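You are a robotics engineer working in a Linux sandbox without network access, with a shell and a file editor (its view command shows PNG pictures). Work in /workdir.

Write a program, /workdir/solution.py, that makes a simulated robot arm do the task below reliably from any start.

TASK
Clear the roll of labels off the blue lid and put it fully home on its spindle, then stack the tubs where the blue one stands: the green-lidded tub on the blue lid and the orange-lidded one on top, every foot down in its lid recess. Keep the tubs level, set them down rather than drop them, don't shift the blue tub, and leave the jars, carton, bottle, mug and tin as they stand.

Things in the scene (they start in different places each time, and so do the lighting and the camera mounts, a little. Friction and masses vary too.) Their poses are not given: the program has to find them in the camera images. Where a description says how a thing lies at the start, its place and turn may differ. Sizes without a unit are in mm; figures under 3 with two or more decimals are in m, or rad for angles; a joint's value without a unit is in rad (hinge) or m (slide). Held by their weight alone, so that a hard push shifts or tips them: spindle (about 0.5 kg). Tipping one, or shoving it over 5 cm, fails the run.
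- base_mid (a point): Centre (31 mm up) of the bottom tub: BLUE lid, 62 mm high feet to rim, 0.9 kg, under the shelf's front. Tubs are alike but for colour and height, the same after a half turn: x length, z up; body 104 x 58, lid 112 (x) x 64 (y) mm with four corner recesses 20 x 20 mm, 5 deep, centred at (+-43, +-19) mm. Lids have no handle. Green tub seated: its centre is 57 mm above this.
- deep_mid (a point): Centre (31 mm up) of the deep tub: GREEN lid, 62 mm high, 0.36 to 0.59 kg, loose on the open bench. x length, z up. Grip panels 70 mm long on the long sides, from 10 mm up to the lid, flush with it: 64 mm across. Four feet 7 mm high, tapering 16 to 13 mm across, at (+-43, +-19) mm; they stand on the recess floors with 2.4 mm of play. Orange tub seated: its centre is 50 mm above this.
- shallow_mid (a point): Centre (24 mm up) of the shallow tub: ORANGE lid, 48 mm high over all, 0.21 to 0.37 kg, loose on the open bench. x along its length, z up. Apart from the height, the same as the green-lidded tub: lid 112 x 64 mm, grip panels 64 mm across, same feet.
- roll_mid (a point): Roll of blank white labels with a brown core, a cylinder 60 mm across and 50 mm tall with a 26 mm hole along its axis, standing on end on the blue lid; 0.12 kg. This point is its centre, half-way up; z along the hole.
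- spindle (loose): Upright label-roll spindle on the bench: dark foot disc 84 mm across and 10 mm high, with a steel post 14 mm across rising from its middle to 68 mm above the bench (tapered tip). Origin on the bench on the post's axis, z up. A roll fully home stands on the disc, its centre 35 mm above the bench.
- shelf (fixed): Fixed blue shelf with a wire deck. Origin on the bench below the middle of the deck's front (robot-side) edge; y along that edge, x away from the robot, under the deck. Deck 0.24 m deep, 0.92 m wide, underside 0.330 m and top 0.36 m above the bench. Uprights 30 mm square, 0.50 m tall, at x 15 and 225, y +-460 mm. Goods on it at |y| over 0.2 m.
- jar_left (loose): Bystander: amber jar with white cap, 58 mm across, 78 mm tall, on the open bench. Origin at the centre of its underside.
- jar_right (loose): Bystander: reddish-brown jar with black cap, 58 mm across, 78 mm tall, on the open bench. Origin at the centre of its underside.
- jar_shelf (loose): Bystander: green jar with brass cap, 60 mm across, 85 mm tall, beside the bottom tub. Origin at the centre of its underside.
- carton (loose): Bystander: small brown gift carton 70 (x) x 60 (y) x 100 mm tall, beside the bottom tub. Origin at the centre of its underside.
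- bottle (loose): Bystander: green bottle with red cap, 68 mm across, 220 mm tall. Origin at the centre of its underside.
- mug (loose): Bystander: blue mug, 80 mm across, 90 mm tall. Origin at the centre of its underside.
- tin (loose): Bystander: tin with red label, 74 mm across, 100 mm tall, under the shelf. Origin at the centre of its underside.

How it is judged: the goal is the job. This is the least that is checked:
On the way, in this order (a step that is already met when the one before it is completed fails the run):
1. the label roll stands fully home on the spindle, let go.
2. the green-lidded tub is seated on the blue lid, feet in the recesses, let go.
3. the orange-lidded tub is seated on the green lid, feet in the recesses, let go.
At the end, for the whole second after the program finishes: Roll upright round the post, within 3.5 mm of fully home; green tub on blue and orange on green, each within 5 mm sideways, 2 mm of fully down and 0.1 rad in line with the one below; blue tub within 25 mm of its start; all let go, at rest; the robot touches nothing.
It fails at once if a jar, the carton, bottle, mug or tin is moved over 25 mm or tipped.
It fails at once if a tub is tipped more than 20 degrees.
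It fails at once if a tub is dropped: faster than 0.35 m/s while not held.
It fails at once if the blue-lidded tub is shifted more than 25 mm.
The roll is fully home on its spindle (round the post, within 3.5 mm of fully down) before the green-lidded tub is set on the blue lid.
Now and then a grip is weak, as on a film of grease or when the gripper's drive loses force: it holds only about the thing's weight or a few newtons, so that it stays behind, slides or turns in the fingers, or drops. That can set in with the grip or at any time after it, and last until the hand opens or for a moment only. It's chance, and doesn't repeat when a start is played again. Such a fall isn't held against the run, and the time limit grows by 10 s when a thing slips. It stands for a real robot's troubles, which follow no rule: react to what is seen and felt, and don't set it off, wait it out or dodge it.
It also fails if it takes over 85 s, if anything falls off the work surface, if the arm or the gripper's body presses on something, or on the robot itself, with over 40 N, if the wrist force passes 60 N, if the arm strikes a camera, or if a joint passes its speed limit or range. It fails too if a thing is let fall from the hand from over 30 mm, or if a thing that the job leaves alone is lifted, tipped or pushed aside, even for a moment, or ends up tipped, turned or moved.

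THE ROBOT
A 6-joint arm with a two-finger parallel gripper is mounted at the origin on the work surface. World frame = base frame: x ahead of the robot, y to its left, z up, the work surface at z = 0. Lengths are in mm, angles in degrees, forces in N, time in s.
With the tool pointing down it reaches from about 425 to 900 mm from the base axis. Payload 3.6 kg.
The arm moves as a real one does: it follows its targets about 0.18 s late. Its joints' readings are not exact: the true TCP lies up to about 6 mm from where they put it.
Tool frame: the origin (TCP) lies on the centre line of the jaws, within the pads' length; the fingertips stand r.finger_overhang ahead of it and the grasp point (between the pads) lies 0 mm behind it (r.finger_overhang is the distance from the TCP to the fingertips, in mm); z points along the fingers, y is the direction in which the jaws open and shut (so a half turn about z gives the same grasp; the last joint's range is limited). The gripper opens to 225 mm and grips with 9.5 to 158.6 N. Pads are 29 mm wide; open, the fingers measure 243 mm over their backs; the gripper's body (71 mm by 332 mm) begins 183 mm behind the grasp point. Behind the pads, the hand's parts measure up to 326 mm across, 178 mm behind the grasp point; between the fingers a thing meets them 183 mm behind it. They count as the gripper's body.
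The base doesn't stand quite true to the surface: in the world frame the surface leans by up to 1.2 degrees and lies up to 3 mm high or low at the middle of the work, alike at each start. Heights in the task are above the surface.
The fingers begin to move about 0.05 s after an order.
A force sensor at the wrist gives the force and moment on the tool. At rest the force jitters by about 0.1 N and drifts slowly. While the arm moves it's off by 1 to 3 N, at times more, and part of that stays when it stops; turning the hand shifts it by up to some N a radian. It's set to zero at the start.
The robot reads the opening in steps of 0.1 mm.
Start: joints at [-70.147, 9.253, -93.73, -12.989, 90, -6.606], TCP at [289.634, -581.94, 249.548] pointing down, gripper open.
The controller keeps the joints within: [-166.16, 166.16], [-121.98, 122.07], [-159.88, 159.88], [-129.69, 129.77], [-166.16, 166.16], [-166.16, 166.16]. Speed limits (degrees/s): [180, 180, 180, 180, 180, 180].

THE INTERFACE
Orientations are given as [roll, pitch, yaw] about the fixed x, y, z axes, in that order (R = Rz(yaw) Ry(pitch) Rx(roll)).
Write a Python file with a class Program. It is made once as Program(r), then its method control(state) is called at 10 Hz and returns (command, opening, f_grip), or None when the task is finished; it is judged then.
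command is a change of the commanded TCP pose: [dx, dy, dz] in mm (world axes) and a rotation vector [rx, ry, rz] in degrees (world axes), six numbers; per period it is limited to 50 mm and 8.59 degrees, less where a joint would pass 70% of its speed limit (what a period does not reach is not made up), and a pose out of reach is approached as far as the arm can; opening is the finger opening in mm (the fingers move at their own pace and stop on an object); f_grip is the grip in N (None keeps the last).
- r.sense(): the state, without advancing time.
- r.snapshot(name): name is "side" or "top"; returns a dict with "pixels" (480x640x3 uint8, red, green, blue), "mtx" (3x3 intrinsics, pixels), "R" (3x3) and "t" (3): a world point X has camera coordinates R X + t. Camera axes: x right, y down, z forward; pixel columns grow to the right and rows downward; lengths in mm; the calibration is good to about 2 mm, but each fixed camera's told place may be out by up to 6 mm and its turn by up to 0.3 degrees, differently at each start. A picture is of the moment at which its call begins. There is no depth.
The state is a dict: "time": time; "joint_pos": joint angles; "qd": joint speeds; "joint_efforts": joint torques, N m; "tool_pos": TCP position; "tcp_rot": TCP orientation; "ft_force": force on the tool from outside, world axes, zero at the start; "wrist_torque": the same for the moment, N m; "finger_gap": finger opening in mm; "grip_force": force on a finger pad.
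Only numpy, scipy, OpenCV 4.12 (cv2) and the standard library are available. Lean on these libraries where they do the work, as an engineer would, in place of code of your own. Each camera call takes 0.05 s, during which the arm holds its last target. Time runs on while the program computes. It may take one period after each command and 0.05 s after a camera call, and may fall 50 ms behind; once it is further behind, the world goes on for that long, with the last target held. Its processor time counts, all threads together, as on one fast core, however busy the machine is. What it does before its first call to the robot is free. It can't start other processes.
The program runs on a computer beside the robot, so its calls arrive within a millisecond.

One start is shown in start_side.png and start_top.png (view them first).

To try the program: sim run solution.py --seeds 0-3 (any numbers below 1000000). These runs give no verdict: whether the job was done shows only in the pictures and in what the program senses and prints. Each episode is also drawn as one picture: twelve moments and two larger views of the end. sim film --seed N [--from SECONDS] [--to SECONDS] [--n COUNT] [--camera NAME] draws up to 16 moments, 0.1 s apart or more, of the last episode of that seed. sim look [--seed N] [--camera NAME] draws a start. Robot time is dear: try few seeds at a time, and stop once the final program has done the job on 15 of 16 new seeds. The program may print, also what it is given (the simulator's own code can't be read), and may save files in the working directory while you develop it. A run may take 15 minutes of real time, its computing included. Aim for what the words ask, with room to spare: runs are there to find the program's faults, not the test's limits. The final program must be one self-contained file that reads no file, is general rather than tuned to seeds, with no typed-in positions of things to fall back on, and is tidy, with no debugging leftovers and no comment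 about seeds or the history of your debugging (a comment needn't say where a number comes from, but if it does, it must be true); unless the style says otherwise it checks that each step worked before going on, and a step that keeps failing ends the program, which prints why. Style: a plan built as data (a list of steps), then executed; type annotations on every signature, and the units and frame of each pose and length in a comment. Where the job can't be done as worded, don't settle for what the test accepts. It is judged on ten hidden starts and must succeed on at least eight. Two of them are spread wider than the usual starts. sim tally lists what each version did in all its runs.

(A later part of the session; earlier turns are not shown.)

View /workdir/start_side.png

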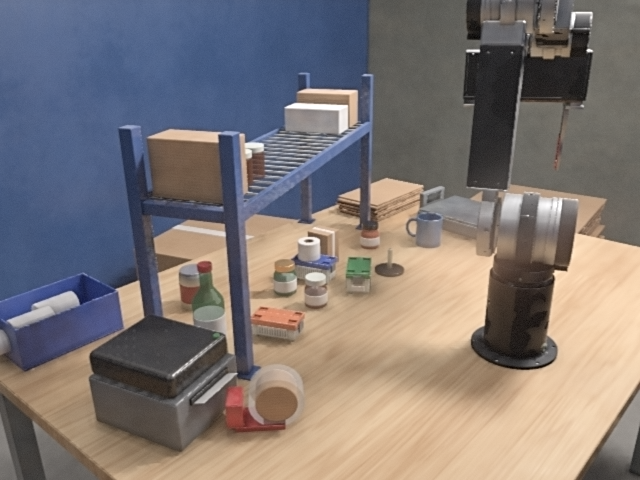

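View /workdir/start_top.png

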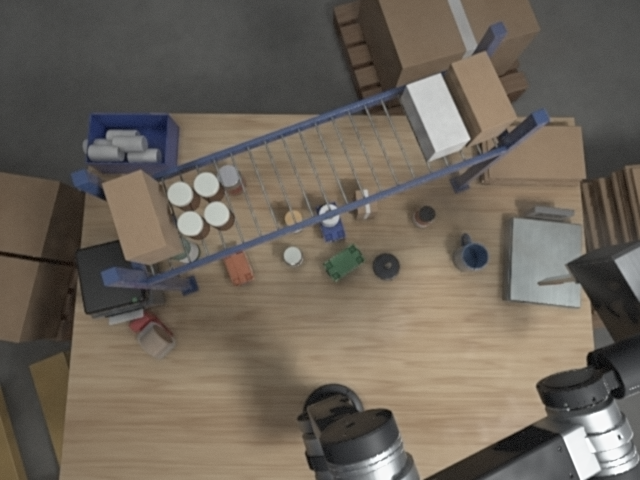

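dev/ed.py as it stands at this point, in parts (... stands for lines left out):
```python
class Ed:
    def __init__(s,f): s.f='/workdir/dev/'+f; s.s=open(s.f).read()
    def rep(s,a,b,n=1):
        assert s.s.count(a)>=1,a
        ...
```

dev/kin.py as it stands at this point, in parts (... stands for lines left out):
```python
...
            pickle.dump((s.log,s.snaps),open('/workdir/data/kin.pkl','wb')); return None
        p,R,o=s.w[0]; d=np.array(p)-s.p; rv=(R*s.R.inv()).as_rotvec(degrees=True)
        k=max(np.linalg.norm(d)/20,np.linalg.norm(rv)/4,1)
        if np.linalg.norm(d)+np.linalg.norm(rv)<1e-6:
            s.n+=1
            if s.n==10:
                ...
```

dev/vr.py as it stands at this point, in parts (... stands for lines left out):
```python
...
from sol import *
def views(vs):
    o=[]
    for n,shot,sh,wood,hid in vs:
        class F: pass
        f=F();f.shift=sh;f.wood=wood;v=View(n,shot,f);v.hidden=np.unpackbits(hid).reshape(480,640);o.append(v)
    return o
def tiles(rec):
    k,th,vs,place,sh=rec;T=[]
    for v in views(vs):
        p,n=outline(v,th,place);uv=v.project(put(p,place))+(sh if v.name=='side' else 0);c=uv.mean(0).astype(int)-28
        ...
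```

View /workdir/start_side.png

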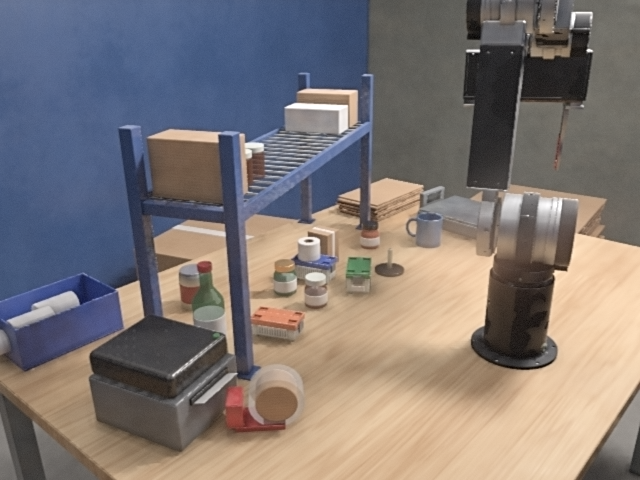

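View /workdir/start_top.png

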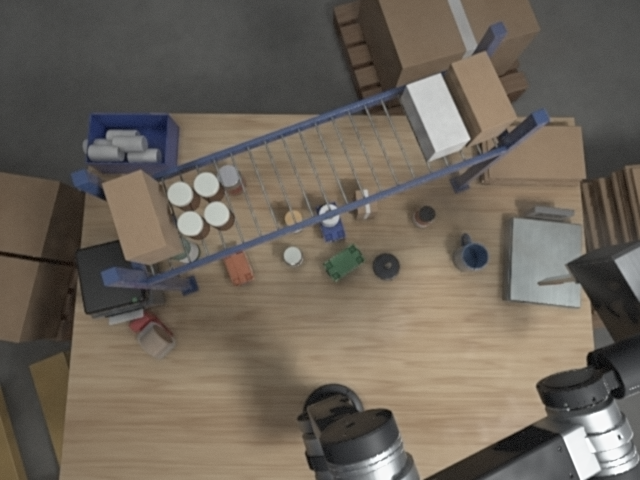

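```bash
cd /workdir; cp dev/c_run.py dev/c_run_old.py; cat dev/tv.py | head -30
python3 - <<'E'
import sys; sys.path.insert(0,'dev')
from ed import Ed
e=Ed('a_see.py')
e.rep("        self.shot = shot  #DBG\n","")
e.rep("""        self.hidden = np.zeros(shot["pixels"].shape[:2], np.uint8)  # 1 where the view is blocked
""","""        self.hidden = np.zeros(shot["pixels"].shape[:2], np.uint8)  # 1 where the view is blocked
""")
e.cut("    def hide(self","    def colour(",'''    def behind(self, solids: Iterable[Array]) -> View:
        """This view, blocked where convex solids stand, given by their corners (mm, bench)."""
        view = copy.copy(self)
        view.hidden = self.hidden.copy()
        for solid in solids:
            hull = cv2.convexHull(np.round(self.project(solid)).astype(np.int32))
            cv2.fillConvexPoly(view.hidden, hull, 1)
        return view

    def shifted(self, shift: Array) -> View:
        """This view, with its calibration corrected by `shift` (px)."""
        view = copy.copy(self)
        view.shift = self.shift + shift
        return view

''')
e.rep("self.shift = first.shift.copy() if","self.shift = first.shift if")
e.rep('''def align_side_camera(views: list[View], places: dict[str, Array]) -> None:
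    """Shift the side picture so that it shows the loose tubs where the top picture does."""''','''def side_shift(views: list[View], places: dict[str, Array]) -> Array:
    """The shift (px) with which the side picture shows the loose tubs where the top picture does.

    Refines the tubs' poses in `places` as well.
    """''')
e.rep("    side.shift = np.average([*shifts","    return np.average([*shifts")
e.rep('''def survey(views: list[View]) -> dict[str, Array]:
    """The pose (bench frame) of the shelf and of every thing found, from a top and a side view."""''','''def survey(views: list[View]) -> tuple[dict[str, Array], Array]:
    """The poses (bench frame) of the shelf and of all things found, and the side view's shift (px)."""''')
e.rep("""    for view in views:
        view.hide(shelf_solids(shelf))
""","""    views = [view.behind(shelf_solids(shelf)) for view in views]
""")
e.rep("    align_side_camera(views, places)\n","    shift = side_shift(views, places)\n    views[1] = views[1].shifted(shift)\n")
e.rep("""        for view in views:
            view.hide([put(shape(thing), place)])
    return {**places, "shelf": shelf}""",'''        views = [view.behind([put(shape(thing), place)]) for view in views]
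    return {**places, "shelf": shelf}, shift


def search(views: list[View], thing: str, places: dict[str, Array]) -> Optional[Array]:
    """The pose (bench frame) of a thing that has strayed, if it shows standing on the bench or a base."""
    others = {name: place for name, place in places.items() if name not in (thing, "shelf")}
    taken = [(place, RADIUS[name] - 12.0) for name, place in others.items()]
    found = [find(views, thing, WORK_AREA, pose(), taken)]
    for base in {*TUBS, "spindle"} - {thing}:
        top = others[base] + pose(z=shape(base)[:, 2].max())
        found.append(find(views, thing, ((-52, 52), (-39, 39)), top))
    fits = [fit_outline(views, thing, place, STANDING + pose(z=3 * (place[2] > 30)), 1.0)
            for place, score in found if score > SURE - 0.1]
    best = max(fits, key=lambda fit: fit.shown, default=None)
    return best.place if best and best.support["top"] > 0.3 and best.shown > 0.35 else None''')
e.rep("""that each picture shows
""","""that each picture shows

    @property
    def shown(self) -> float:
        \"\"\"The share of the outline that the pictures show on average.\"\"\"
        return float(np.mean(list(self.support.values())))
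""")
e.save()
e=Ed('b_plan.py')
e.rep('''    def free_spots(self) -> Array:
        """Positions (x, y; mm, bench) where the thing can stand at any turn, well clear of the rest."""
        spots = lattice(np.arange(280, 620, 35), np.arange(-420, 421, 50), 5)
        need = np.hypot(HALF_LENGTH.get(self.thing, 40), RADIUS[self.thing]) + 35
        return spots[distance_to(np.vstack([self.things(self.thing), self.tall]), spots) > need, :2]
''','''    def free_spots(self) -> Array:
        """Poses (bench frame) in which the thing can stand on the bench, well clear of the rest."""
        spots = lattice(np.arange(280, 620, 35), np.arange(-420, 421, 50), 0, rad(np.arange(-120, 121, 20)), 0)
        need = np.hypot(HALF_LENGTH.get(self.thing, 40), RADIUS[self.thing]) + 35
        return spots[distance_to(np.vstack([self.things(self.thing), self.tall]), spots[:, :3]) > need]

    def nearest_release(self, hand: Array, hold: Array) -> Array:
        """The hand pose nearest to `hand` that stands the held thing on the bench with room to spare."""
        releases = hand_for(self.free_spots(), hold)
        if self.places[self.thing][2] < 1:  # it may go back where it came from
            back = lattice(*self.places[self.thing][:3], hand[3] + hold[3], 0)
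            releases = np.vstack([releases, hand_for(back, hold)])
        releases = releases[np.argsort(travel_time(hand, releases))[:300]]
        costs = self.grip_cost(releases, width_held(self.thing, hold)) + 3 * travel_time(hand, releases)
        if costs.min() >= NO_WAY:
            raise Failure(f"there is no free spot for the {self.thing}")
        return releases[np.argmin(costs)]
''')
e.rep("stops = np.array([pose(*spot, 0, yaw) for spot in self.free_spots() for yaw in rad(np.arange(-120, 121, 20))])","stops = self.free_spots()")
e.save()
E
cat > dev/c_run.py <<'E'


# ====================================================================================== moving
Command = tuple[Array, float, float]  # pose change (mm and degrees, world), opening (mm), grip (N)
Action = Generator[Command, None, Any]  # yields one command per control period
PERIOD = 0.1  # s
FAST, CARRY, NEAR, CREEP = 420.0, 300.0, 150.0, 6.0  # mm/s
TURN_SPEED, JOINT_SPEED = rad(70), rad(95)  # rad/s
FIRM = {"roll": 40.0, "green": 70.0, "orange": 60.0}  # N, the grip while carrying
LIGHT = {"roll": 12.0, "green": 20.0, "orange": 16.0}  # N: yields before anything is strained
WEAK = 6.0  # N on a pad: below this the gripper has lost its force
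TOUCH, BUMP = 5.0, 35.0  # N at the wrist: a thing has been set down; something is in the way


class Arm:
    """Moves the hand through poses in the bench frame as the top camera sees it."""

    def __init__(self, state: dict[str, Any]) -> None:
        self.state = state
        self.error = np.zeros(3)  # mm, bench: where the TCP is seen less where the joints put it
        self.tcp = np.array(state["tool_pos"], float)  # mm, world, as commanded
        self.turn = Rotation.from_euler("xyz", state["tcp_rot"], degrees=True)  # world, as commanded
        self.hand = self.actual()  # the pose commanded last
        self.opening, self.grip = float(state["finger_gap"]), 20.0  # mm, N, as commanded
        self.width = 0.0  # mm: the opening at which the jaws hold a thing; 0 when they hold none

    def actual(self) -> Array:
        """The hand's pose now (bench frame)."""
        tcp, turn = tool_pose(rad(self.state["joint_pos"]) + JOINT_ERRORS)
        heading = turn.as_matrix()[:, 0] @ BENCH_TURN
        return pose(*(tcp - BENCH_ORIGIN) @ BENCH_TURN + self.error,
                    np.arctan2(heading[1], heading[0]), np.arcsin(heading[2]))

    def step(self, hand: Array) -> Action:
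        """Command a nearby hand pose for one period; fails if the hand bumps or loses its load."""
        joints = solve_arm(hand[None] - pose(*self.error))[0]
        if joint_margin(joints)[0] < -2:
            raise Failure("the next pose is out of reach")
        tcp, turn = tool_pose(joints[0] - JOINT_ERRORS)
        change = np.r_[tcp - self.tcp, (turn * self.turn.inv()).as_rotvec(degrees=True)]
        self.hand, self.tcp, self.turn = hand.copy(), tcp, turn
        force = np.linalg.norm(self.state["ft_force"])
        yield change, self.opening, self.grip
        if self.width and self.state["finger_gap"] < self.width - 15:
            self.width = 0.0
            raise Failure("it slipped out of the fingers")
        if force < BUMP < np.linalg.norm(self.state["ft_force"]):
            raise Failure("the hand ran into something")

    def wait(self, periods: int) -> Action:
        """Hold still."""
        for _ in range(periods):
            yield from self.step(self.hand)

    def settle(self) -> Action:
        """Wait until the arm has caught up with its target."""
        for _ in range(8):
            if np.abs(self.state["qd"]).max() < 0.8 and np.linalg.norm((self.actual() - self.hand)[:3]) < 1.5:
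                break
            yield from self.wait(1)

    def line(self, goal: Array, speed: float) -> Array:
        """Hand poses, one per period, in a straight line to `goal`, easing in and out; mm/s."""
        change = goal - self.hand
        joints = solve_arm(np.linspace(self.hand, goal, 21))[0]
        cruise = max(np.linalg.norm(change[:3]) / speed, np.linalg.norm(change[3:]) / TURN_SPEED,
                     20 * np.abs(np.diff(joints, axis=0)).max() / JOINT_SPEED, 1e-3)  # s
        ease = min(0.15 + speed / 2000, np.sqrt(cruise * 0.3))  # s
        count = int(np.ceil((max(cruise, ease) + ease) / PERIOD))
        times = (np.arange(count) + 0.5) * PERIOD
        shares = np.cumsum(np.minimum(np.minimum(times, times[::-1]) / ease, 1))
        return self.hand + shares[:, None] / shares[-1] * change

    def move(self, goals: Iterable[Array], speed: float) -> Action:
        """Go through the hand poses in straight lines, at up to `speed` mm/s."""
        for goal in goals:
            if np.abs(goal - self.hand).max() > 1e-3:
                for hand in self.line(goal, speed):
                    yield from self.step(hand)

    def lower(self, stages: list[tuple[float, float]], touch: float = TOUCH) -> Generator[Command, None, float]:
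        """Go down until the load is pushed up by `touch` N; returns the TCP's height (mm) then.

        Each stage gives a height of the TCP (mm) and the speed (mm/s) at which to go down to it.
        """
        yield from self.settle()
        free = self.state["ft_force"][2]
        for floor, speed in stages:
            while self.hand[2] > floor + 0.01:
                yield from self.step(self.hand - pose(z=min(self.hand[2] - floor, speed * PERIOD)))
                push = self.state["ft_force"][2] - free
                if push > touch:
                    height = self.actual()[2]
                    yield from self.step(pose(*self.hand[:2], height - 0.3, *self.hand[3:]))
                    return height
                free += 0.05 * push  # follow the sensor's drift
        return self.hand[2]

    def set_jaws(self, opening: float) -> Action:
        """Move the fingers to `opening` (mm) and wait until they are there or have stopped."""
        self.opening, self.width = opening, 0.0
        yield from self.wait(1)
        for _ in range(20):
            before = self.state["finger_gap"]
            yield from self.wait(1)
            gap = self.state["finger_gap"]
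            if abs(gap - before) < 0.5 or abs(gap - opening) < 1.5:
                break


# ===================================================================================== the job
@dataclass(frozen=True)
class Step:
    """Put `thing` on `target`. Lengths in mm."""
    thing: str
    target: str
    rise: float  # of the seated thing's underside above the target's
    depth: float  # how far it sinks once it has found its way onto the post or into the recesses
    play: float  # how far off to the side it still finds its way
    high: float  # measured this far above its seat, it does not count as seated
    tries: int = 4


PLAN = [
    Step("roll", "spindle", rise=DISC_HEIGHT, depth=HEIGHT["spindle"] - DISC_HEIGHT, play=7.0, high=7.0),
    Step("green", "blue", rise=HEIGHT["blue"] - RECESS_DEPTH, depth=RECESS_DEPTH, play=4.0, high=2.7),
    Step("orange", "green", rise=HEIGHT["green"] - RECESS_DEPTH, depth=RECESS_DEPTH, play=4.0, high=2.7),
]
NUDGES = ((0, 0), (0, 1), (0, -1), (1, 0), (-1, 0), (1, 1), (-1, -1), (1, -1), (-1, 1))  # times the play
STAND_OFF = 135.0  # mm from its target, where a carried thing cannot yet touch it
MAX_SLIDE, MAX_TILT = 5.0, {"roll": rad(9), "green": rad(3.5), "orange": rad(3.5)}  # mm, rad in the fingers


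class Program:
    """Surveys the bench, then carries out the PLAN, checking each step and retrying it if need be."""

    def __init__(self, r: Any) -> None:
        self.robot = r
        self.arm = Arm(r.sense())
        self.lookout = self.arm.hand  # a hand pose that leaves the bench in the cameras' sight
        self.first: list[View] = []  # the top and side views of the start
        self.places: dict[str, Array] = {}  # poses, bench frame, where the things stood last
        # For each target, the pairs of views taken since it last moved or was covered.
        self.sightings: dict[str, list[list[View]]] = {step.target: [] for step in PLAN}
        self.hold = pose()  # the offset (mm, rad) from the hand to the thing it gripped last
        self.shift = np.zeros(2)  # px: what the side camera is out by at the present target
        self.script = self.run()

    def control(self, state: dict[str, Any]) -> Optional[Command]:
        """The next command, or None once the job is done or given up."""
        self.arm.state = state
        return next(self.script, None)

    def run(self) -> Action:
        """The whole job."""
        try:
            views = [View(name, self.robot.snapshot(name)) for name in TOP + SIDE]
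            self.places, shift = survey(views)
            self.first = [views[0], views[1].shifted(shift)]
            self.sightings["spindle"].append([self.blocked(view) for view in self.first])
            for step in PLAN:
                yield from self.carry_out(step)
            print("Done: the roll is home and the tubs are stacked.")
        except Failure as failure:
            print(f"Stopped: {failure}.")

    def carry_out(self, step: Step) -> Action:
        """Do one step, finding the thing anew after each try that fails."""
        for attempt in range(1, step.tries + 1):
            try:
                if attempt > 1:
                    yield from self.recover(step)
                yield from self.transfer(step)
                return
            except Failure as failure:
                print(f"{self.arm.state['time']:.1f} s: {step.thing} on {step.target}, try {attempt}: {failure}.")
        raise Failure(f"could not put the {step.thing} on the {step.target} in {step.tries} tries")

    def planner(self, thing: str) -> Planner:
        """A planner for moving the thing among the others as they stand now."""
        return Planner(self.places, thing, [view.centre for view in self.first])

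    # ----------------------------------------------------------------------------------- looks
    def blocked(self, view: View) -> View:
        """The view with the shelf and the arm marked as in the way."""
        return view.behind(shelf_solids(self.places["shelf"]) + arm_solids(self.arm.actual(), self.arm.state["finger_gap"]))

    def look(self, held: Optional[str] = None) -> Generator[Command, None, list[View]]:
        """Take a top and a side view with the arm at rest, and correct the arm's readings by them."""
        arm = self.arm
        yield from arm.settle()
        views = [View(first.name, self.robot.snapshot(first.name), first) for first in self.first]
        arm.state = self.robot.sense()
        if not held:
            hand = arm.actual()
            casing = fit_outline(views[:1], "hand", hand, pose(7, 7, 0, 0.004))
            if casing.shown > 0.35:
                arm.error[:2] += casing.place[:2] - hand[:2]
                arm.hand = arm.hand + pose(*casing.place[:2] - hand[:2])
        views = [self.blocked(view) for view in views]
        load = [put(shape(held), compose(arm.actual(), self.hold))] if held else []
        for sightings in self.sightings.values():
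            sightings.append([view.behind(load) for view in views])
        return views

    def locate_target(self, target: str) -> None:
        """Refit the target in the clearest pictures of it."""
        place = self.places[target]
        rim = put(shape(target) * (1, 1, 0), place + pose(z=shape(target)[:, 2].max()))
        points = np.linspace(rim, np.roll(rim, 3, axis=0), 6).reshape(-1, 3)
        views = [min(reversed(same), key=lambda view: view.sample(view.hidden, points).mean())
                 for same in zip(*self.sightings[target])]
        place = match(views, target, place[None], pose(6, 6, yaw=0.1 * (target in TUBS)))[0]
        fit = fit_outline(views, target, place, pose(6, 6, 0, 0.08), 1.0)
        if fit.shown < 0.2:
            raise Failure(f"cannot make out the {target}")
        self.places[target], self.shift = fit.place, fit.shift

    def check_hold(self, thing: str, slack: float) -> Generator[Command, None, Array]:
        """See that the thing has not slid or tipped in the fingers; returns its hold as seen (mm, rad).

        `slack` (px) is how far the side camera's calibration may be out here.
        """
        top, side = yield from self.look(thing)
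        views, hand = [top, side.shifted(self.shift)], self.arm.actual()
        expected = compose(hand, self.hold)
        fit = fit_outline(views, thing, expected, pose(5, 3.5, 3, 0.012, 0.04), slack)
        for slip in lattice(0, 0, (-10, -22), 0, 0).tolist() + lattice(0, 0, (-2, -14), 0, (-0.2, 0.2)).tolist():
            rival = fit_outline(views, thing, expected + slip, pose(7, 3.5, 5, 0.012, 0.08), slack)
            if rival.shown > 1.2 * fit.shown + 0.06:
                fit = rival
        slide, tilt = expected[2] - fit.place[2], abs(fit.place[4])
        if slide > MAX_SLIDE + 2 * slack or tilt > MAX_TILT[thing]:
            raise Failure(f"it has slid {slide:.0f} mm and tipped {np.degrees(tilt):.0f} degrees in the fingers")
        return offset_between(hand, fit.place)

    # --------------------------------------------------------------------------------- actions
    def transfer(self, step: Step) -> Action:
        """Pick the thing up, by way of a free spot if the hand must change its hold, and seat it."""
        thing, arm = step.thing, self.arm
        self.shift = np.zeros(2)
        legs = self.planner(thing).legs(arm.hand, self.places[step.target] + pose(z=step.rise), step.target)
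        yield from self.approach(thing, legs[0])
        for leg, following in zip(legs, legs[1:]):
            yield from self.take(thing, leg)
            yield from self.set_aside(thing, leg.release, 5.0, TOUCH)
            if abs(leg.release[3] - following.grip[3]) < 0.1:
                yield from arm.move([following.grip], NEAR)
            else:
                yield from arm.move([backed_off(leg.release, thing)], NEAR)
                yield from self.approach(thing, following)
        yield from self.take(thing, legs[-1])
        release = yield from self.line_up(step, legs[-1].release)
        felt = yield from self.seat(step, release)
        yield from self.verify(step, felt)

    def approach(self, thing: str, leg: Leg) -> Action:
        """Bring the open fingers to either side of the thing."""
        arm, planner, above = self.arm, self.planner(thing), backed_off(leg.grip, thing)
        arm.opening = planner.opening_for(leg.grip, planner.width_at(leg.grip, leg.hold))
        yield from arm.move(planner.route(arm.hand, above, max(arm.opening, 100.0)), FAST)
        yield from self.look()
        if abs(arm.state["finger_gap"] - arm.opening) > 2:
            yield from arm.set_jaws(arm.opening)
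        yield from arm.move([above, leg.grip], NEAR)

    def take(self, thing: str, leg: Leg) -> Action:
        """Close the fingers on the thing, lift it to carrying height and see that it came along."""
        arm, width = self.arm, float(width_held(thing, leg.hold))
        yield from arm.settle()
        arm.grip = FIRM[thing]
        yield from arm.set_jaws(0.0)
        gap, force = arm.state["finger_gap"], arm.state["grip_force"]
        if not -4 < gap - width < 9 or force < WEAK:
            raise Failure(f"the jaws closed to {gap:.0f} mm with {force:.0f} N, on a width of {width:.0f} mm")
        arm.width, self.hold = width, leg.hold + pose(z=leg.grip[2] - arm.actual()[2])
        yield from arm.move([hovering(leg.grip, thing), carrying(leg.grip, thing)], NEAR)
        if self.places[thing][2] > HEIGHT["blue"] - 10:  # it stood on a tub
            self.sightings["blue"].clear()
        yield from self.check_hold(thing, 1.0)

    def set_aside(self, thing: str, release: Array, doubt: float, touch: float) -> Action:
        """Carry the thing to the hand pose `release` and stand it on the bench there.

        It may hang up to `doubt` mm lower than it should, and is down at a push of `touch` N.
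        """
        arm, planner = self.arm, self.planner(thing)
        yield from arm.move(planner.route(arm.hand, carrying(release, thing), arm.width, self.hold), CARRY)
        yield from arm.move([hovering(release, thing), release + pose(z=doubt)], NEAR)
        arm.grip = LIGHT[thing]
        yield from arm.lower([(release[2] + 5, 2 * CREEP), (release[2] - 6, CREEP)], touch)
        self.places[thing] = compose(release, self.hold) * (1, 1, 0, 1, 0)
        yield from arm.set_jaws(planner.opening_for(release, arm.width))

    def line_up(self, step: Step, release: Array) -> Generator[Command, None, Array]:
        """Carry the thing to just over its target; returns the hand pose `release` corrected by sight."""
        arm, thing = self.arm, step.thing
        route = self.planner(thing).route(arm.hand, carrying(release, thing), arm.width, self.hold)
        far, near = split_route([arm.hand, *route], STAND_OFF if thing in TUBS else 0.0)
        yield from arm.move(far, CARRY)
        if far and thing in TUBS:
            yield from self.check_hold(thing, 1.0)
        self.locate_target(step.target)
        yield from arm.move(near, CARRY)
        yield from arm.move([hovering(release, thing)], NEAR)
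        seen = yield from self.check_hold(thing, 0.15)
        goal, yaw = self.places[step.target] + pose(z=step.rise), arm.hand[3] + seen[3]
        goal[3] = yaw + (wrap(goal[3] - yaw, np.pi) if thing in TUBS else 0)
        self.hold = pose(*seen[:2], (2 * self.hold[2] + seen[2]) / 3, seen[3], self.hold[4])
        return hand_for(goal, self.hold)

    def seat(self, step: Step, release: Array) -> Generator[Command, None, float]:
        """Lower the thing, feeling round about if it lands high, and let go of it.

        Returns how far (mm) above its seat it was felt to stand.
        """
        arm, thing, seat = self.arm, step.thing, release[2]
        entry = seat + step.depth + (3 if thing in TUBS else 5)
        stages = [(seat - 7, CREEP)] if thing in TUBS else [(entry - 14, 20.0), (seat + 6, 45.0), (seat - 7, CREEP)]
        arm.grip = LIGHT[thing]
        yield from arm.move([hovering(release, thing)], NEAR)
        nudges, heights = list(NUDGES), {}
        while nudges:
            nudge = nudges.pop(0)
            spot = compose(release, pose(*np.multiply(nudge, step.play), entry - seat))
            yield from arm.move([pose(*arm.hand[:2], entry, *arm.hand[3:]), spot], NEAR / 2)
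            felt = (yield from arm.lower(stages)) - seat
            if felt < step.high or felt < max(heights.values(), default=0) - 0.65 * step.depth:
                felt = min(felt, step.high / 2)
                break
            if nudge not in heights and felt > min(heights.values(), default=felt) + 0.65 * step.depth:
                nudges = [min(heights, key=heights.__getitem__)]  # that one had sunk in after all
            heights[nudge] = felt
        self.places[thing] = compose(arm.hand, self.hold) * (1, 1, 1, 1, 0)
        yield from arm.set_jaws(self.planner(thing).opening_for(arm.hand, arm.width))
        yield from arm.move([backed_off(arm.hand, thing)], NEAR)
        return felt

    def verify(self, step: Step, felt: float) -> Action:
        """See that the thing stands in its seat; it was felt to stand `felt` mm above it."""
        thing, goal = step.thing, self.places[step.target] + pose(z=step.rise)
        self.sightings.get(thing, []).clear()
        top, side = yield from self.look()
        fit = fit_outline([top, side.shifted(self.shift)], thing, goal, pose(5, 5, 5, 0.05, 0.02), 0.15)
        off = offset_between(goal, fit.place)
        aside, high = np.abs(off[:2]).max(), (2 * off[2] + felt) / 3
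        if fit.shown < 0.2 or aside > step.play + 2 or high > step.high or abs(off[3]) > 0.09:
            raise Failure(f"it is not seated: {aside:.1f} mm aside, {high:.1f} mm high, {fit.shown:.0%} of its outline seen")
        self.places[thing] = pose(*fit.place[:2], goal[2], fit.place[3])
        print(f"{self.arm.state['time']:.1f} s: {thing} is on {step.target}, {aside:.1f} mm aside, {high:.1f} mm high.")

    def recover(self, step: Step) -> Action:
        """Put down what the hand still holds, draw back and find the thing again."""
        arm, thing = self.arm, step.thing
        if arm.width:
            arm.grip = FIRM[thing]
            low = arm.hand[2] < HOVER_Z + GRIP_Z[thing]
            yield from arm.move([hovering(arm.hand, thing)] if low else [], NEAR)
            yield from arm.move([drawn_back(arm.hand, max(CARRY_Z + GRIP_Z[thing] - arm.hand[2], 0))], NEAR)
            yield from self.set_aside(thing, self.planner(thing).nearest_release(arm.hand, self.hold), 35.0, 2 * TOUCH)
        elif arm.opening == 0 and arm.state["finger_gap"] > 20:
            yield from arm.set_jaws(arm.state["finger_gap"] + 16)
        if arm.hand[2] < EMPTY_Z or arm.state["finger_gap"] > 20 and arm.hand[2] < self.places[thing][2] + HEIGHT[thing] + 14:
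            yield from arm.move([backed_off(arm.hand, thing)], NEAR)
        arm.opening = max(arm.state["finger_gap"], 80.0)
        yield from arm.wait(3)  # a thing that fell comes to rest
        place = search((yield from self.look()), thing, self.places)
        if place is None:
            yield from arm.move(self.planner(thing).route(arm.hand, self.lookout, 100.0), FAST)
            place = search((yield from self.look()), thing, self.places)
        if place is None:
            raise Failure(f"cannot find the {thing} standing anywhere")
        self.places[thing] = place
E
python3 - <<'E'
import sys; sys.path.insert(0,'/workdir/dev')
from ed import Ed
e=Ed('b_plan.py')
e.rep('''    def sight(self''','''    def opening_for(self, hand: Array, width: float) -> float:
        """The opening (mm) that shares the free room between a thing this wide (mm) and its neighbours."""
        stack = [name for name in (*TUBS, "spindle")
                 if name in self.places and np.linalg.norm(self.places[name][:2] - hand[:2]) < 55]
        room = self.finger_room(hand[None], np.array([width]), *stack)[0]
        return float(width + 2 * np.clip(0.55 * room, 5, 12))

    def sight(self''')
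e.rep("if name in self.places and np.linalg","if np.linalg")
e.rep('''@dataclass(frozen=True)
class Leg:''','''def split_route(route: list[Array], distance: float) -> tuple[list[Array], list[Array]]:
    """The hand poses after a route's first, split where it first comes within `distance` mm of its end."""
    for k, (start, end) in enumerate(zip(route, route[1:])):
        line = np.linspace(start, end, 50)
        within = np.linalg.norm(line[:, :2] - route[-1][:2], axis=1) <= distance + 1e-6
        if within.any():
            first = int(np.argmax(within))
            return route[1:k + 1] + [line[first]] * (first > 0), route[k + 1:]
    return route[1:], []


@dataclass(frozen=True)
class Leg:''')
e.save()
E
cat > dev/d_dbg.py <<'E'


# ---- dev instrumentation
import pickle as _pk, inspect as _ins
np.set_printoptions(precision=1, suppress=True, linewidth=220)
DEG = pose(1, 1, 1, 57.3, 57.3)
_P=[None]; _SAVE=[]; _LOG=[]
def _t(): return "%.1f" % _P[0].arm.state["time"]
_vi=View.__init__
def _vinit(self,name,shot,first=None):
    _vi(self,name,shot,first); self.shot=shot
View.__init__=_vinit
_fo=fit_outline
def fit_outline(views,thing,guess,prior,slack=0.0):
    f=_fo(views,thing,guess,prior,slack); fr=_ins.currentframe().f_back; who=fr.f_code.co_name
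    if who in('look','locate_target','check_hold','verify') or (who=='<listcomp>' and fr.f_back.f_code.co_name=='search') or who=='search':
        rival=who=='check_hold' and prior[2]>4
        if rival:
            if f.shown>fr.f_locals['fit'].shown: print('     rival',offset_between(fr.f_locals['expected'],f.place)*DEG,round(f.shown,2))
            return f
        print(_t(),' ',who,thing,offset_between(guess,f.place)*DEG,'%s'%[round(v,2) for v in f.support.values()],'sig',f.sigma*DEG,'sh',f.shift, f.place*DEG if 'search' in who or 'comp' in who else '')
        if who!='look': _SAVE.append((who[:6],thing,[(v.name,cv2.imencode('.png',v.shot['pixels'])[1],{k:x for k,x in v.shot.items() if k!='pixels'},v.shift,v.wood,np.packbits(v.hidden)) for v in views],f.place,f.shift,guess))
    return f
_lg=Planner.legs
def _legs(self,*a):
    L=_lg(self,*a); print(_t(),'LEGS',self.thing,[(l.grip*DEG,l.release*DEG,l.hold*DEG) for l in L].__repr__().replace('array','')); return L
Planner.legs=_legs
_lo=Arm.lower
def _lower(self,stages,touch=TOUCH):
    n=len(_LOG); h=yield from _lo(self,stages,touch)
    F=np.array([l[3:6] for l in _LOG[n:]]); print(_t(),'  lower: above floor %.1f'%(h-stages[-1][0]),'dF',F[-1]-F[0],'z',F[-6:,2]-F[0,2]); return h
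Arm.lower=_lower
_ct=Program.control
def _control(self,state):
    _P[0]=self; a=self.arm
    _LOG.append([state['time'],state['finger_gap'],state['grip_force'],*state['ft_force'],*state['wrist_torque'],*state['tool_pos'],a.width,a.grip])
    if a.width and (state['grip_force']<0.6*min(a.grip,20) or abs(state['finger_gap']-a.width)>3): print(_t(),'  !! gap',state['finger_gap'],'grip',state['grip_force'],state['ft_force'],a.actual()*DEG)
    c=_ct(self,state)
    if c is None:
        L=np.array(_LOG); print('max force %.0f'%np.linalg.norm(L[:,3:6],axis=1).max())
        name='/workdir/data/run_%d_%d.pkl'%tuple(abs(self.places['shelf'][:2]*(10,1))) if self.places else '/workdir/data/run_x.pkl'
        print(name); _pk.dump((_SAVE[:36],L,self.places),open(name,'wb'))
    return c
Program.control=_control
E
cat > dev/mk.sh <<'E'
cat dev/a_see.py dev/b_plan.py dev/c_run.py > solution.py
cat solution.py dev/d_dbg.py > dev/sol.py
E
sed -i 's/^    for n,shot,sh,wood,hid in vs:/    for n,png,shot,sh,wood,hid in vs:\n        shot=dict(shot,pixels=cv2.imdecode(png,1))/; s/k,th,vs,place,sh=rec/k,th,vs,place,sh,_=rec/; s/open(f,.rb.)): T/open(f,"rb"))[0]: T/' dev/vr.py
rm data/run_*; sh dev/mk.sh; sim run dev/sol.py --seeds 3-5
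```

```text
import sys,time,pickle; sys.path.insert(0,'dev')
import a_see
from a_see import *
from mont import load
np.set_printoptions(precision=1,suppress=True,linewidth=200)
out={};tiles=[];S={}
of=a_see.find
def f(v,th,*a):
    r=of(v,th,*a);S[th]=r[1];return r
a_see.find=f
import glob
N=len(glob.glob('data/s*.pkl'))
for k in range(N):
    d=load(k); t=time.process_time()
    vs=[View(n,d[n][0]) for n in ('top','side')]
    try: P=survey(vs)
    except Failure as e: print(k,e);P={}
    out[k]=P
    print(k,'%.2f'%(time.process_time()-t),' '.join('%s %.2f'%(a[-4:],b) for a,b in S.items() if b<.7))
    im=cv2.resize(d['top'][0]['pixels'][...,::-1],None,fx=1.5,fy=1.5)
    for th,p in P.items():
        pts=lattice((0,),(-460,460),330) if th=='shelf' else (np.array([[56,32,0],[56,-32,0],[-56,-32,0],[-56,32,0]])+(0,0,HEIGHT[th]) if th in TUBS else np.array([[35,30,100],[35,-30,100],[-35,-30,100],[-35,30,100]]) if th=='carton' else ring(42,10) if th=='spindle' else ring(17 if th=='bottle' else RADIUS[th],HEIGHT[th]))
        uv=(vs[0].project(put(pts,p))+.5)*1.5-.5
        cv2.polylines(im,[uv.round().astype(np.int32)],True,(0,255,255));cv2.putText(im,th[-4:],tuple(uv.mean(0).astype(int)),0,.35,(0,0,255))
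    im=im[200:500,210:810].copy();cv2.putText(im,str(k),(5,20),0,.7,(0,0,255),2);tiles.append(im)
for j in range(N//15): cv2.imwrite(f'dev/o{j}.png',np.vstack([np.hstack(tiles[i:i+3]) for i in range(15*j,15*j+15,3)]))
cv2.imwrite('dev/ow.png',np.vstack([np.hstack([tiles[k] for k in r]) for r in ((6,11,13),(15,18,24),(34,38,41),(44,46,48),(49,53,58))]))
pickle.dump(out,open('data/out.pkl','wb'))
seed 3: ran (80.63 s, 2.52 s of it while the program computed)
  peaks (forces smoothed over 0.04 s; joint_speed as a share of its limit): {'wrist_N': 28.79, 'joint_speed': 0.48}
  printed:
    0.0 LEGS roll [(([661.2, -35.9,  90. ,   0.3,  22.5]), ([ 501.4, -209.5,   38. ,   24.6,   22.5]), ([  0. ,   0. , -28. ,   0. , -22.5]))]
    3.5   look hand [ 2.2 -2.6  0.   0.  -0. ] [0.61] sig [0.2 0.4 0.  0.1 0. ] sh [0. 0.] 
    6.8   check_hold roll [-0.9  0.2  0.6  0.   0.2] [0.19, 0.02] sig [1.8 0.8 2.3 0.7 2.1] sh [-0.1 -0.2] 
         rival [  2.6  -0.6 -13.8  -0.   -0.1] 0.15
         rival [  4.   -1.2 -21.6  -0.   -0.9] 0.15
         rival [ -1.5  -0.8 -16.4  -0.   -6.7] 0.16
         rival [  7.4  -0.9 -15.8  -0.    5.4] 0.15
    8.0   locate_target spindle [-2.4  0.7  0.  -0.1 -0. ] [1.0, 0.69] sig [0.5 0.4 0.  4.6 0. ] sh [-0.2 -0.3] 
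    9.2   check_hold roll [-1.8 -1.8  0.1  0.   0.2] [0.61, 0.08] sig [0.7 0.6 1.3 0.7 1. ] sh [ 0. -0.] 
         rival [-2.2 -2.  -2.  -0.  -1.1] 0.36
    12.9   lower: above floor 9.6 dF [-1.9  2.1 10.7] z [ 0.3  0.2  0.1  0.1  8.3 10.7]
    14.9   look hand [-1.5 -0.7  0.   0.1 -0. ] [0.66] sig [0.2 0.3 0.  0.1 0. ] sh [0. 0.] 
    14.9   verify roll [-0.2 -0.9  1.6 -0.1 -0.1] [0.93, 0.76] sig [0.6 0.4 0.7 2.8 0.8] sh [ 0.1 -0. ] 
    14.9 s: roll is on spindle, 0.9 mm aside, 1.9 mm high.
    14.9 LEGS green [(([527.9, 363.1,  32. ,  13.3,  24. ]), ([465.4, 328.2,  32. , -10. ,  24. ]), ([-10.6,   0. , -32. ,  90. , -24. ])), (([455.5, 333. ,  32. ,  80. ,  31.5]), ([658.4, -33.8,  89. ,  -9.9,  31.5]), ([ -3. ,   0. , -32. ,   0. , -31.5]))]
    17.9   look hand [-0.2  2.9  0.   0.2  0. ] [0.52] sig [0.2 0.3 0.  0.1 0. ] sh [0. 0.] 
    21.8   check_hold green [ 2.  -0.2  0.8  0.   0.9] [0.4, 0.4] sig [2.1 0.6 2.  0.5 0.6] sh [-0.4 -0.2] 
    25.5   lower: above floor 6.6 dF [-1.9 -1.2 13.5] z [ 1.2  1.4  1.7  5.3 10.4 13.5]
    29.9   look hand [-0.8 -0.8  0.  -0.  -0. ] [0.73] sig [0.2 0.3 0.  0.1 0. ] sh [0. 0.] 
    32.2   !! gap 63.93599999999999 grip 11.742004551342689 [-0.2 -1.  -2.2] [455.8 332.7  32.7  80.   31.6]
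    32.3   !! gap 63.93599999999999 grip 11.69368252158165 [-1.3 -1.3 -2.8] [455.6 332.6  33.3  80.   31.6]
    34.0   check_hold green [-4.1  1.6 -6.  -0.1 -0.4] [0.32, 0.33] sig [1.1 0.6 1.8 0.6 0.7] sh [0.6 1.5] 
         rival [ -2.5   1.2 -11.7   0.   -0.4] 0.35
    36.2   check_hold green [-3.3 -1.5 -5.3  0.1 -2.1] [0.27, 0.27] sig [1.9 0.7 2.2 0.7 1.8] sh [0.2 1.7] 
         rival [ -2.   -1.6 -11.6   0.   -0.3] 0.38
         rival [ -1.4  -1.7 -14.7   0.   -0.4] 0.36
         rival [-9.5 -1.5 -4.7  0.1 -8.7] 0.3
         rival [-2.  -1.5 -9.4  0.   0.4] 0.38
         rival [-6.8 -1.6 -9.9  0.1 -6.4] 0.28
         rival [ -1.2  -1.7 -12.5   0.1   0.5] 0.36
    36.2   locate_target blue [ 4.  -0.2 -0.   0.5 -0. ] [0.55, 0.48] sig [1.2 0.4 0.  0.7 0. ] sh [0.9 0.6] 
    38.1   check_hold green [-0.   0.6 -8.5 -0.1 -0.3] [0.07, 0.43] sig [2.4 1.1 0.9 0.7 0.6] sh [-0.   0.1] 
         rival [ 1.7 -0.4 -9.7  0.1 -0. ] 0.26
         rival [  2.6  -0.9 -10.3   0.1   0. ] 0.27
         rival [ 1.4 -0.3 -9.5  0.1  0.3] 0.27
         rival [  3.2  -0.6 -10.   -0.1  -0.6] 0.27
         rival [ 2.  -0.6 -9.9  0.2  0.3] 0.27
    38.1 s: green on blue, try 1: it has slid 8 mm and tipped 0 degrees in the fingers.
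    43.9   lower: above floor 18.6 dF [-4.4  3.9 23.6] z [ 1.3  1.6  1.4  8.3 20.1 23.6]
    45.7   look hand [ 1.  -2.4  0.   0.1  0. ] [0.76] sig [0.2 0.3 0.  0.1 0. ] sh [0. 0.] 
    45.7   search green [ 1.  -1.3  0.  -2.6  0. ] [0.55, 0.63] sig [0.7 0.4 0.  0.9 0. ] sh [ 0.7 -0.7] [ 595.6 -325.8    0.    -0.7    0. ]
    45.7   search green [-0.   1.4 -0.   0.4 -0. ] [0.0, 0.02] sig [8.  4.2 0.  5.4 0. ] sh [-0.1  0. ] [ 488.4 -272.3   10.   -47.8   -0. ]
    45.7 LEGS green [(([ 598.6, -325.8,   32. ,   -0.7,   31.5]), ([657.5, -34.6,  89. ,  -9.1,  31.5]), ([ -3. ,   0. , -32. ,   0. , -31.5]))]
    46.6   look hand [-0.3 -0.4  0.   0.1  0. ] [0.76] sig [0.1 0.3 0.  0.1 0. ] sh [0. 0.] 
    50.4   check_hold green [-0.8 -1.   1.7  0.  -0.9] [0.37, 0.33] sig [1.1 0.9 2.2 0.6 0.7] sh [ 0.1 -0.7] 
         rival [-0.4 -1.8 -0.5 -0.  -0.9] 0.36
    52.0   check_hold green [-0.5  1.6  1.9  0.1  0.5] [0.23, 0.25] sig [1.3 0.8 2.2 0.6 1. ] sh [-0.9 -0.9] 
    52.0   locate_target blue [ 1.8 -0.8 -0.   0.7 -0. ] [0.5, 0.48] sig [1.2 0.4 0.  0.7 0. ] sh [0.8 0.7] 
    53.9   check_hold green [ 2.5  1.7  2.9  0.  -0.1] [0.12, 0.32] sig [2.5 0.9 0.9 0.7 0.8] sh [ 0. -0.] 
         rival [4.7 1.9 3.2 0.2 1. ] 0.23
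    56.5   lower: above floor 8.2 dF [-2.4 -0.2 10.7] z [ 1.1  1.   1.   3.3  7.3 10.7]
    58.1   look hand [-0.   1.8  0.   0.   0. ] [0.85] sig [0.2 0.4 0.  0.1 0. ] sh [0. 0.] 
    58.1   verify green [-0.1 -1.8  2.2 -0.9 -0.4] [0.17, 0.87] sig [2.2 0.7 0.8 1.  0.6] sh [ 0. -0.] 
    58.1 s: green is on blue, 1.8 mm aside, 1.9 mm high.
    58.1 LEGS orange [(([484.2, 126. ,  27. ,  -0.8,   0. ]), ([455., 230.,  27., -40.,   0.]), ([  0.,   0., -27.,   0.,  -0.])), (([450.4, 233.9,  27. , -40. ,  34.5]), ([648.7, -34.9, 141. , -11. ,  34.5]), ([  6. ,   0. , -27. ,   0. , -34.5]))]
    60.2   look hand [ 0.2 -0.6  0.   0.  -0. ] [0.52] sig [0.2 0.3 0.  0.1 0. ] sh [0. 0.] 
    64.0   check_hold orange [-0.3 -0.3 -0.1 -0.  -0.2] [0.0, 0.43] sig [3.3 2.9 2.2 0.6 0.5] sh [ 0.1 -0. ] 
    67.7   lower: above floor 6.6 dF [-1.7 -0.9  8.5] z [1.3 1.5 1.3 1.1 7.6 8.5]
    71.6   check_hold orange [ 0.6 -0.4 -0.7  0.1  0.1] [0.28, 0.22] sig [1.1 0.8 1.9 0.6 0.8] sh [-0.8 -0.1] 
         rival [ 0.8 -0.  -3.   0.1  0. ] 0.26
    73.6   check_hold orange [1.7 0.  0.4 0.2 0.2] [0.27, 0.45] sig [1.  0.7 2.1 0.6 0.7] sh [ 0.2 -0. ] 
         rival [ 2.5  0.2 -2.2  0.2  0.3] 0.38
         rival [ 1.2  0.3  0.3 -0.1 -1.4] 0.37
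    73.6   locate_target green [ 6.4  0.1  0.   2.9 -0. ] [0.43, 0.85] sig [1.3 0.4 0.  0.8 0. ] sh [ 0.3 -0.1] 
    75.2   check_hold orange [ 1.2 -0.4  0.9 -0.1 -0.3] [0.1, 0.28] sig [1.5 0.9 0.8 0.6 0.7] sh [-0. -0.] 
         rival [ 1.7 -0.5  0.1 -0.  -0.7] 0.22
         rival [ 0.9 -0.3  0.9 -0.2 -0.6] 0.2
    77.8   lower: above floor 7.4 dF [-3.7  0.1 10.3] z [ 0.1  0.2 -0.   4.5  9.5 10.3]
    79.3   look hand [-0.3  0.5  0.   0.1  0. ] [0.85] sig [0.1 0.3 0.  0.1 0. ] sh [0. 0.] 
    79.3   verify orange [ 1.4 -1.6  0.2 -1.  -0. ] [0.32, 0.67] sig [0.9 0.6 0.7 0.9 0.6] sh [ 0. -0.] 
    79.3 s: orange is on green, 1.6 mm aside, 0.3 mm high.
    Done: the roll is home and the tubs are stacked.
    max force 29
    /workdir/data/run_6360_28.pkl
seed 4: ran (66.88 s, 1.97 s of it while the program computed)
  peaks (forces smoothed over 0.04 s; joint_speed as a share of its limit): {'wrist_N': 11.07, 'joint_speed': 0.5}
  printed:
    0.0 LEGS roll [(([686.7, -26.1,  90. ,  -4.2,  31.5]), ([457.8, 365.4,  38. ,  81.1,  31.5]), ([  0. ,   0. , -28. ,   0. , -31.5]))]
    3.5   look hand [-2.9  0.9 -0.  -0.2  0. ] [0.64] sig [0.2 0.3 0.  0.1 0. ] sh [0. 0.] 
    6.6   check_hold roll [-2.4  1.1  0.4  0.  -0.5] [0.36, 0.18] sig [1.6 0.5 2.2 0.7 1.7] sh [-0.2 -0.4] 
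    8.5   locate_target spindle [ 4.7  1.1 -0.  -0.1 -0. ] [0.93, 0.67] sig [0.5 0.5 0.  4.5 0. ] sh [-0.   0.4] 
    9.6   check_hold roll [-1.3 -2.   1.7  0.   0.4] [0.43, 0.17] sig [1.6 0.5 0.7 0.7 1.9] sh [-0. -0.] 
         rival [-6.3 -2.1  1.4 -0.  -6.3] 0.3
         rival [ 3.3 -1.6  2.4  0.   6.4] 0.3
    13.7   lower: above floor 7.3 dF [-3.3 -0.3 11.8] z [ 0.5  0.7  0.5  4.1  9.7 11.8]
    15.8   look hand [ 0.  -2.5 -0.  -0.1  0. ] [0.75] sig [0.2 0.3 0.  0.1 0. ] sh [0. 0.] 
    15.8   verify roll [-0.4 -1.1  1.1 -0.3 -0.5] [0.99, 0.89] sig [0.4 0.3 0.5 2.8 0.6] sh [ 0. -0.] 
    15.8 s: roll is on spindle, 1.1 mm aside, 0.8 mm high.
    15.8 LEGS green [(([422.8,  78.9,  32. ,  -9.8,   0. ]), ([420.,  30.,  32., -80.,   0.]), ([  0.,   0., -32.,   0.,  -0.])), (([420.5,  27. ,  32. , -80. ,  31.5]), ([677.3, -23.9,  89. , -11.9,  31.5]), ([ -3. ,   0. , -32. ,   0. , -31.5]))]
    18.2   look hand [-0.6  0.8  0.  -0.2 -0. ] [0.72] sig [0.2 0.3 0.  0.1 0. ] sh [0. 0.] 
    22.2   check_hold green [-0.7 -0.7 -0.1 -0.  -1.2] [0.0, 0.43] sig [3.6 2.8 2.2 0.7 0.6] sh [0.1 0.1] 
    26.6   lower: above floor 6.6 dF [-1.8  1.  10.2] z [ 2.   1.9  1.6  1.4  7.2 10.2]
    30.3   check_hold green [ 1.1 -0.5 -0.3  0.1 -0.4] [0.33, 0.45] sig [1.2 0.8 2.  0.6 0.7] sh [ 0.2 -0.1] 
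    32.0   check_hold green [ 0.9  1.2 -0.3  0.  -0.8] [0.23, 0.15] sig [1.8 0.7 2.1 0.7 0.7] sh [0. 0.] 
         rival [ 1.6  1.4 -3.3  0.  -0.9] 0.23
         rival [ 0.8  1.2 -1.1  0.  -1.2] 0.22
    32.0   locate_target blue [-0.1  1.4  0.  -2.4 -0. ] [0.83, 0.63] sig [1.3 0.3 0.  0.5 0. ] sh [ 0.9 -1.2] 
    34.0   check_hold green [ 0.7  1.4 -3.3 -0.  -0.4] [0.07, 0.4] sig [2.5 0.9 0.9 0.6 0.6] sh [-0.  0.] 
         rival [ 2.2  1.  -4.  -0.  -0.3] 0.24
         rival [ 1.9  1.2 -3.8  0.  -0.1] 0.24
         rival [ 2.1  0.9 -4.2 -0.1 -0.6] 0.24
    36.9   lower: above floor 6.6 dF [-2.9  0.3 13.2] z [ 2.7  2.5  2.6  6.2 11.4 13.2]
    38.5   look hand [-1.8 -0.9 -0.  -0.2  0. ] [0.69] sig [0.2 0.3 0.  0.1 0. ] sh [0. 0.] 
    38.5   verify green [-0.6 -1.  -1.8  0.6 -0.3] [0.47, 0.68] sig [2.  0.4 0.7 0.7 0.6] sh [-0.  0.] 
    38.5 s: green is on blue, 1.0 mm aside, -1.3 mm high.
    38.5 LEGS orange [(([ 581.3, -191. ,   27. ,  -15.5,   10. ]), ([492.3, -21.3,  27. , -30. ,  10. ]), ([ -2.6,   0. , -27. ,  90. , -10. ])), (([491.5, -17.4,  27. ,  60. ,  36. ]), ([672.8, -24.2, 141. , -10.8,  36. ]), ([ -3.,   0., -27.,   0., -36.]))]
    40.3   look hand [ 0.3  1.8  0.   0.  -0. ] [0.48] sig [0.2 0.4 0.  0.1 0. ] sh [0. 0.] 
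    44.3   check_hold orange [ 0.5 -0.3  0.1  0.  -0.9] [0.0, 0.38] sig [3.6 3.1 2.2 0.7 1.1] sh [-0.1 -0.1] 
    48.3   lower: above floor 7.0 dF [-2.6 -0.2 11.5] z [ 1.4  1.4  1.4  1.3  8.3 11.5]
    52.8   look hand [-0.2  0.2 -0.  -0.1  0. ] [0.65] sig [0.2 0.3 0.  0.1 0. ] sh [0. 0.] 
    57.0   check_hold orange [ 0.1 -0.8 -0.1  0.   0.4] [0.27, 0.4] sig [1.  0.8 2.1 0.6 0.6] sh [-0.2 -0.1] 
         rival [ 0.4 -1.1 -2.8  0.1  0.5] 0.35
         rival [ 0.  -0.9 -0.6 -0.   0.1] 0.34
    58.6   check_hold orange [ 1.5 -1.   0.3 -0.   0.8] [0.18, 0.38] sig [1.  0.8 2.1 0.7 0.7] sh [-0.1 -0.1] 
         rival [ 1.4 -1.5 -2.3 -0.   0.6] 0.3
         rival [ 1.3 -1.   0.1  0.1  1.5] 0.3
    58.6   locate_target green [ 4.4 -1.7  0.   1.1 -0. ] [0.33, 0.73] sig [0.9 0.5 0.  0.7 0. ] sh [ 0.7 -0.4] 
    61.2   check_hold orange [ 1.9 -0.1 -2.2  0.  -0.2] [0.13, 0.32] sig [1.3 1.  0.9 0.6 0.7] sh [-0.  0.] 
    64.1   lower: above floor 7.2 dF [-2.2  1.1  8.3] z [0.4 0.  0.1 2.7 6.1 8.3]
    65.6   look hand [ 0.1 -1.4 -0.  -0.2  0. ] [0.71] sig [0.2 0.3 0.  0.1 0. ] sh [0. 0.] 
    65.6   verify orange [ 1.7 -0.5 -1.6 -0.1 -0.1] [0.62, 0.63] sig [0.9 0.4 0.7 0.8 0.6] sh [0. 0.] 
    65.6 s: orange is on green, 1.7 mm aside, -1.0 mm high.
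    Done: the roll is home and the tubs are stacked.
    max force 11
    /workdir/data/run_6462_10.pkl
seed 5: ran (65.28 s, 2.08 s of it while the program computed)
  peaks (forces smoothed over 0.04 s; joint_speed as a share of its limit): {'wrist_N': 9.5, 'joint_speed': 0.5}
  printed:
    0.0 LEGS roll [(([620.2, -16.7,  90. ,   0.9,  25.5]), ([568. ,  89.9,  38. , -21.4,  25.5]), ([  0. ,   0. , -28. ,   0. , -25.5]))]
    3.5   look hand [ 0.5 -0.2 -0.  -0.2  0. ] [0.81] sig [0.1 0.3 0.  0.1 0. ] sh [0. 0.] 
    6.5   check_hold roll [-1.   0.7  2.1  0.   0.2] [0.37, 0.17] sig [1.6 0.6 2.2 0.7 2. ] sh [ 0.3 -0.7] 
         rival [  9.2  -0.1 -12.2   0.    8.5] 0.31
    7.4   locate_target spindle [ 1.3 -1.8 -0.   0.1 -0. ] [1.0, 0.5] sig [0.5 0.5 0.  4.5 0. ] sh [-0.2  0.4] 
    8.6   check_hold roll [-1.9  0.4  4.3  0.  -0.2] [0.33, 0.39] sig [1.4 0.5 0.6 0.7 1.5] sh [ 0. -0.] 
    12.6   lower: above floor 8.9 dF [-3.2 -1.1  8.4] z [ 0.2  0.2  0.1 -0.   5.2  8.4]
    14.5   look hand [-0.3  1.4 -0.  -0.  -0. ] [0.74] sig [0.2 0.2 0.  0.1 0. ] sh [0. 0.] 
    14.5   verify roll [ 0.6 -0.2  4.2 -0.4  0.1] [0.9, 0.87] sig [0.6 0.3 0.6 2.8 0.8] sh [ 0. -0.] 
    14.5 s: roll is on spindle, 0.6 mm aside, 3.5 mm high.
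    14.5 LEGS green [(([ 476.8, -273.5,   32. ,  -60.7,   22.5]), ([ 598. , -270. ,   32. ,    0. ,   22.5]), ([ -3. ,   0. , -32. ,   0. , -22.5])), (([ 589., -270.,   32.,    0.,   30.]), ([628.6, -21.8,  89. , -10.8,  30. ]), ([  6.,   0., -32.,   0., -30.]))]
    16.9   look hand [-0.4 -1.   0.  -0.3  0. ] [0.75] sig [0.2 0.3 0.  0.1 0. ] sh [0. 0.] 
    20.8   check_hold green [-3.1 -1.2  0.6 -0.1 -0. ] [0.22, 0.08] sig [2.9 0.7 2.3 0.7 0.8] sh [ 0.  -0.4] 
         rival [ -3.6  -1.9 -13.1  -0.1 -12.1] 0.16
    25.2   lower: above floor 5.9 dF [-2.6  1.4 12.2] z [ 1.   1.1  0.9  1.9  8.3 12.2]
    28.7   check_hold green [-3.9 -2.2  0.9 -0.1  0.1] [0.37, 0.27] sig [1.8 0.9 2.3 0.6 1.8] sh [ 0.2 -0.5] 
         rival [-2.1 -2.8 -2.3 -0.1  1.4] 0.33
         rival [-7.4 -1.9  2.7 -0.1 -3.9] 0.36
    30.2   check_hold green [-2.3 -2.5  1.1 -0.   0.5] [0.35, 0.27] sig [1.2 0.6 2.2 0.6 0.8] sh [-0.3 -0.5] 
    30.2   locate_target blue [ 6.5 -2.3  0.  -1.3 -0. ] [0.83, 0.63] sig [0.9 0.3 0.  0.5 0. ] sh [ 1.  -0.5] 
    32.1   check_hold green [ 0.6 -2.  -0.6 -0.1  0.3] [0.12, 0.4] sig [2.3 0.8 0.9 0.6 0.6] sh [-0.  0.] 
         rival [ 1.7 -2.3 -1.2 -0.1  0.3] 0.28
         rival [ 0.6 -2.1 -0.8 -0.2  0. ] 0.27
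         rival [ 1.4 -2.2 -0.8  0.   0.6] 0.28
    35.0   lower: above floor 7.0 dF [-3.5 -0.  11. ] z [ 1.3  1.2  1.1  2.3  7.4 11. ]
    36.6   look hand [ 1.2 -0.4 -0.  -0.  -0. ] [0.84] sig [0.1 0.3 0.  0.1 0. ] sh [0. 0.] 
    36.6   verify green [ 0.5  0.2 -0.8 -0.1 -0.3] [0.55, 0.85] sig [1.9 0.4 0.7 0.8 0.6] sh [0. 0.] 
    36.6 s: green is on blue, 0.5 mm aside, -0.5 mm high.
    36.6 LEGS orange [(([530. , 393.2,  27. ,  10.2,   5. ]), ([ 455.8, -271. ,   27. ,  -50. ,    5. ]), ([ -1.3,   0. , -27. ,  90. ,  -5. ])), (([ 450.4, -273.9,   27. ,   40. ,   34.5]), ([629.1, -22. , 141. , -11. ,  34.5]), ([  6. ,   0. , -27. ,   0. , -34.5]))]
    38.8   look hand [ 1.   0.1 -0.  -0.3  0. ] [0.5] sig [0.2 0.3 0.  0.1 0. ] sh [0. 0.] 
    42.6   check_hold orange [-1.2  0.6 -0.   0.2  0.1] [0.37, 0.6] sig [1.6 0.5 1.9 0.5 0.5] sh [-0.2 -0.1] 
    48.1   lower: above floor 7.0 dF [-2.4  1.7 12.7] z [ 1.6  1.5  1.7  1.4 10.2 12.7]
    51.9   look hand [-1.   1.8  0.  -0.2  0. ] [0.65] sig [0.2 0.4 0.  0.1 0. ] sh [0. 0.] 
    56.0   check_hold orange [-0.1 -1.2  0.3 -0.   0.9] [0.3, 0.23] sig [1.  0.9 2.2 0.6 0.9] sh [ 0.  -0.2] 
         rival [-0.2 -1.8 -2.7  0.   1. ] 0.28
    58.3   check_hold orange [ 0.4 -3.4  0.3 -0.1  0.2] [0.3, 0.17] sig [1.1 0.8 2.2 0.6 1. ] sh [0.  0.1] 
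    58.3   locate_target green [ 4.1 -1.1  0.  -2.7 -0. ] [0.4, 0.97] sig [0.8 0.6 0.  0.7 0. ] sh [-0. -0.] 
    59.9   check_hold orange [-0.1 -2.   0.2  0.1  0.1] [0.07, 0.32] sig [1.2 1.5 1.  0.7 0.7] sh [0. 0.] 
         rival [ 0.2 -1.6  0.5  0.2  0.7] 0.2
    62.4   lower: above floor 8.4 dF [-5.1  1.1 10.1] z [ 1.2  1.2  0.9  4.1  8.8 10.1]
    63.9   look hand [ 1.3 -1.  -0.  -0.1 -0. ] [0.85] sig [0.1 0.3 0.  0.1 0. ] sh [0. 0.] 
    63.9   verify orange [ 1.7  0.1  1.5 -0.3  0.3] [0.52, 0.72] sig [1.1 0.6 0.7 1.1 0.7] sh [ 0. -0.] 
    63.9 s: orange is on green, 1.7 mm aside, 1.4 mm high.
    Done: the roll is home and the tubs are stacked.
    max force 12
    /workdir/data/run_6140_4.pkl
seed 3 drawn, picture: /workdir/pics/film_78_3.png
seed 4 drawn, picture: /workdir/pics/film_78_4.png
seed 5 drawn, picture: /workdir/pics/film_78_5.png
3 run
```

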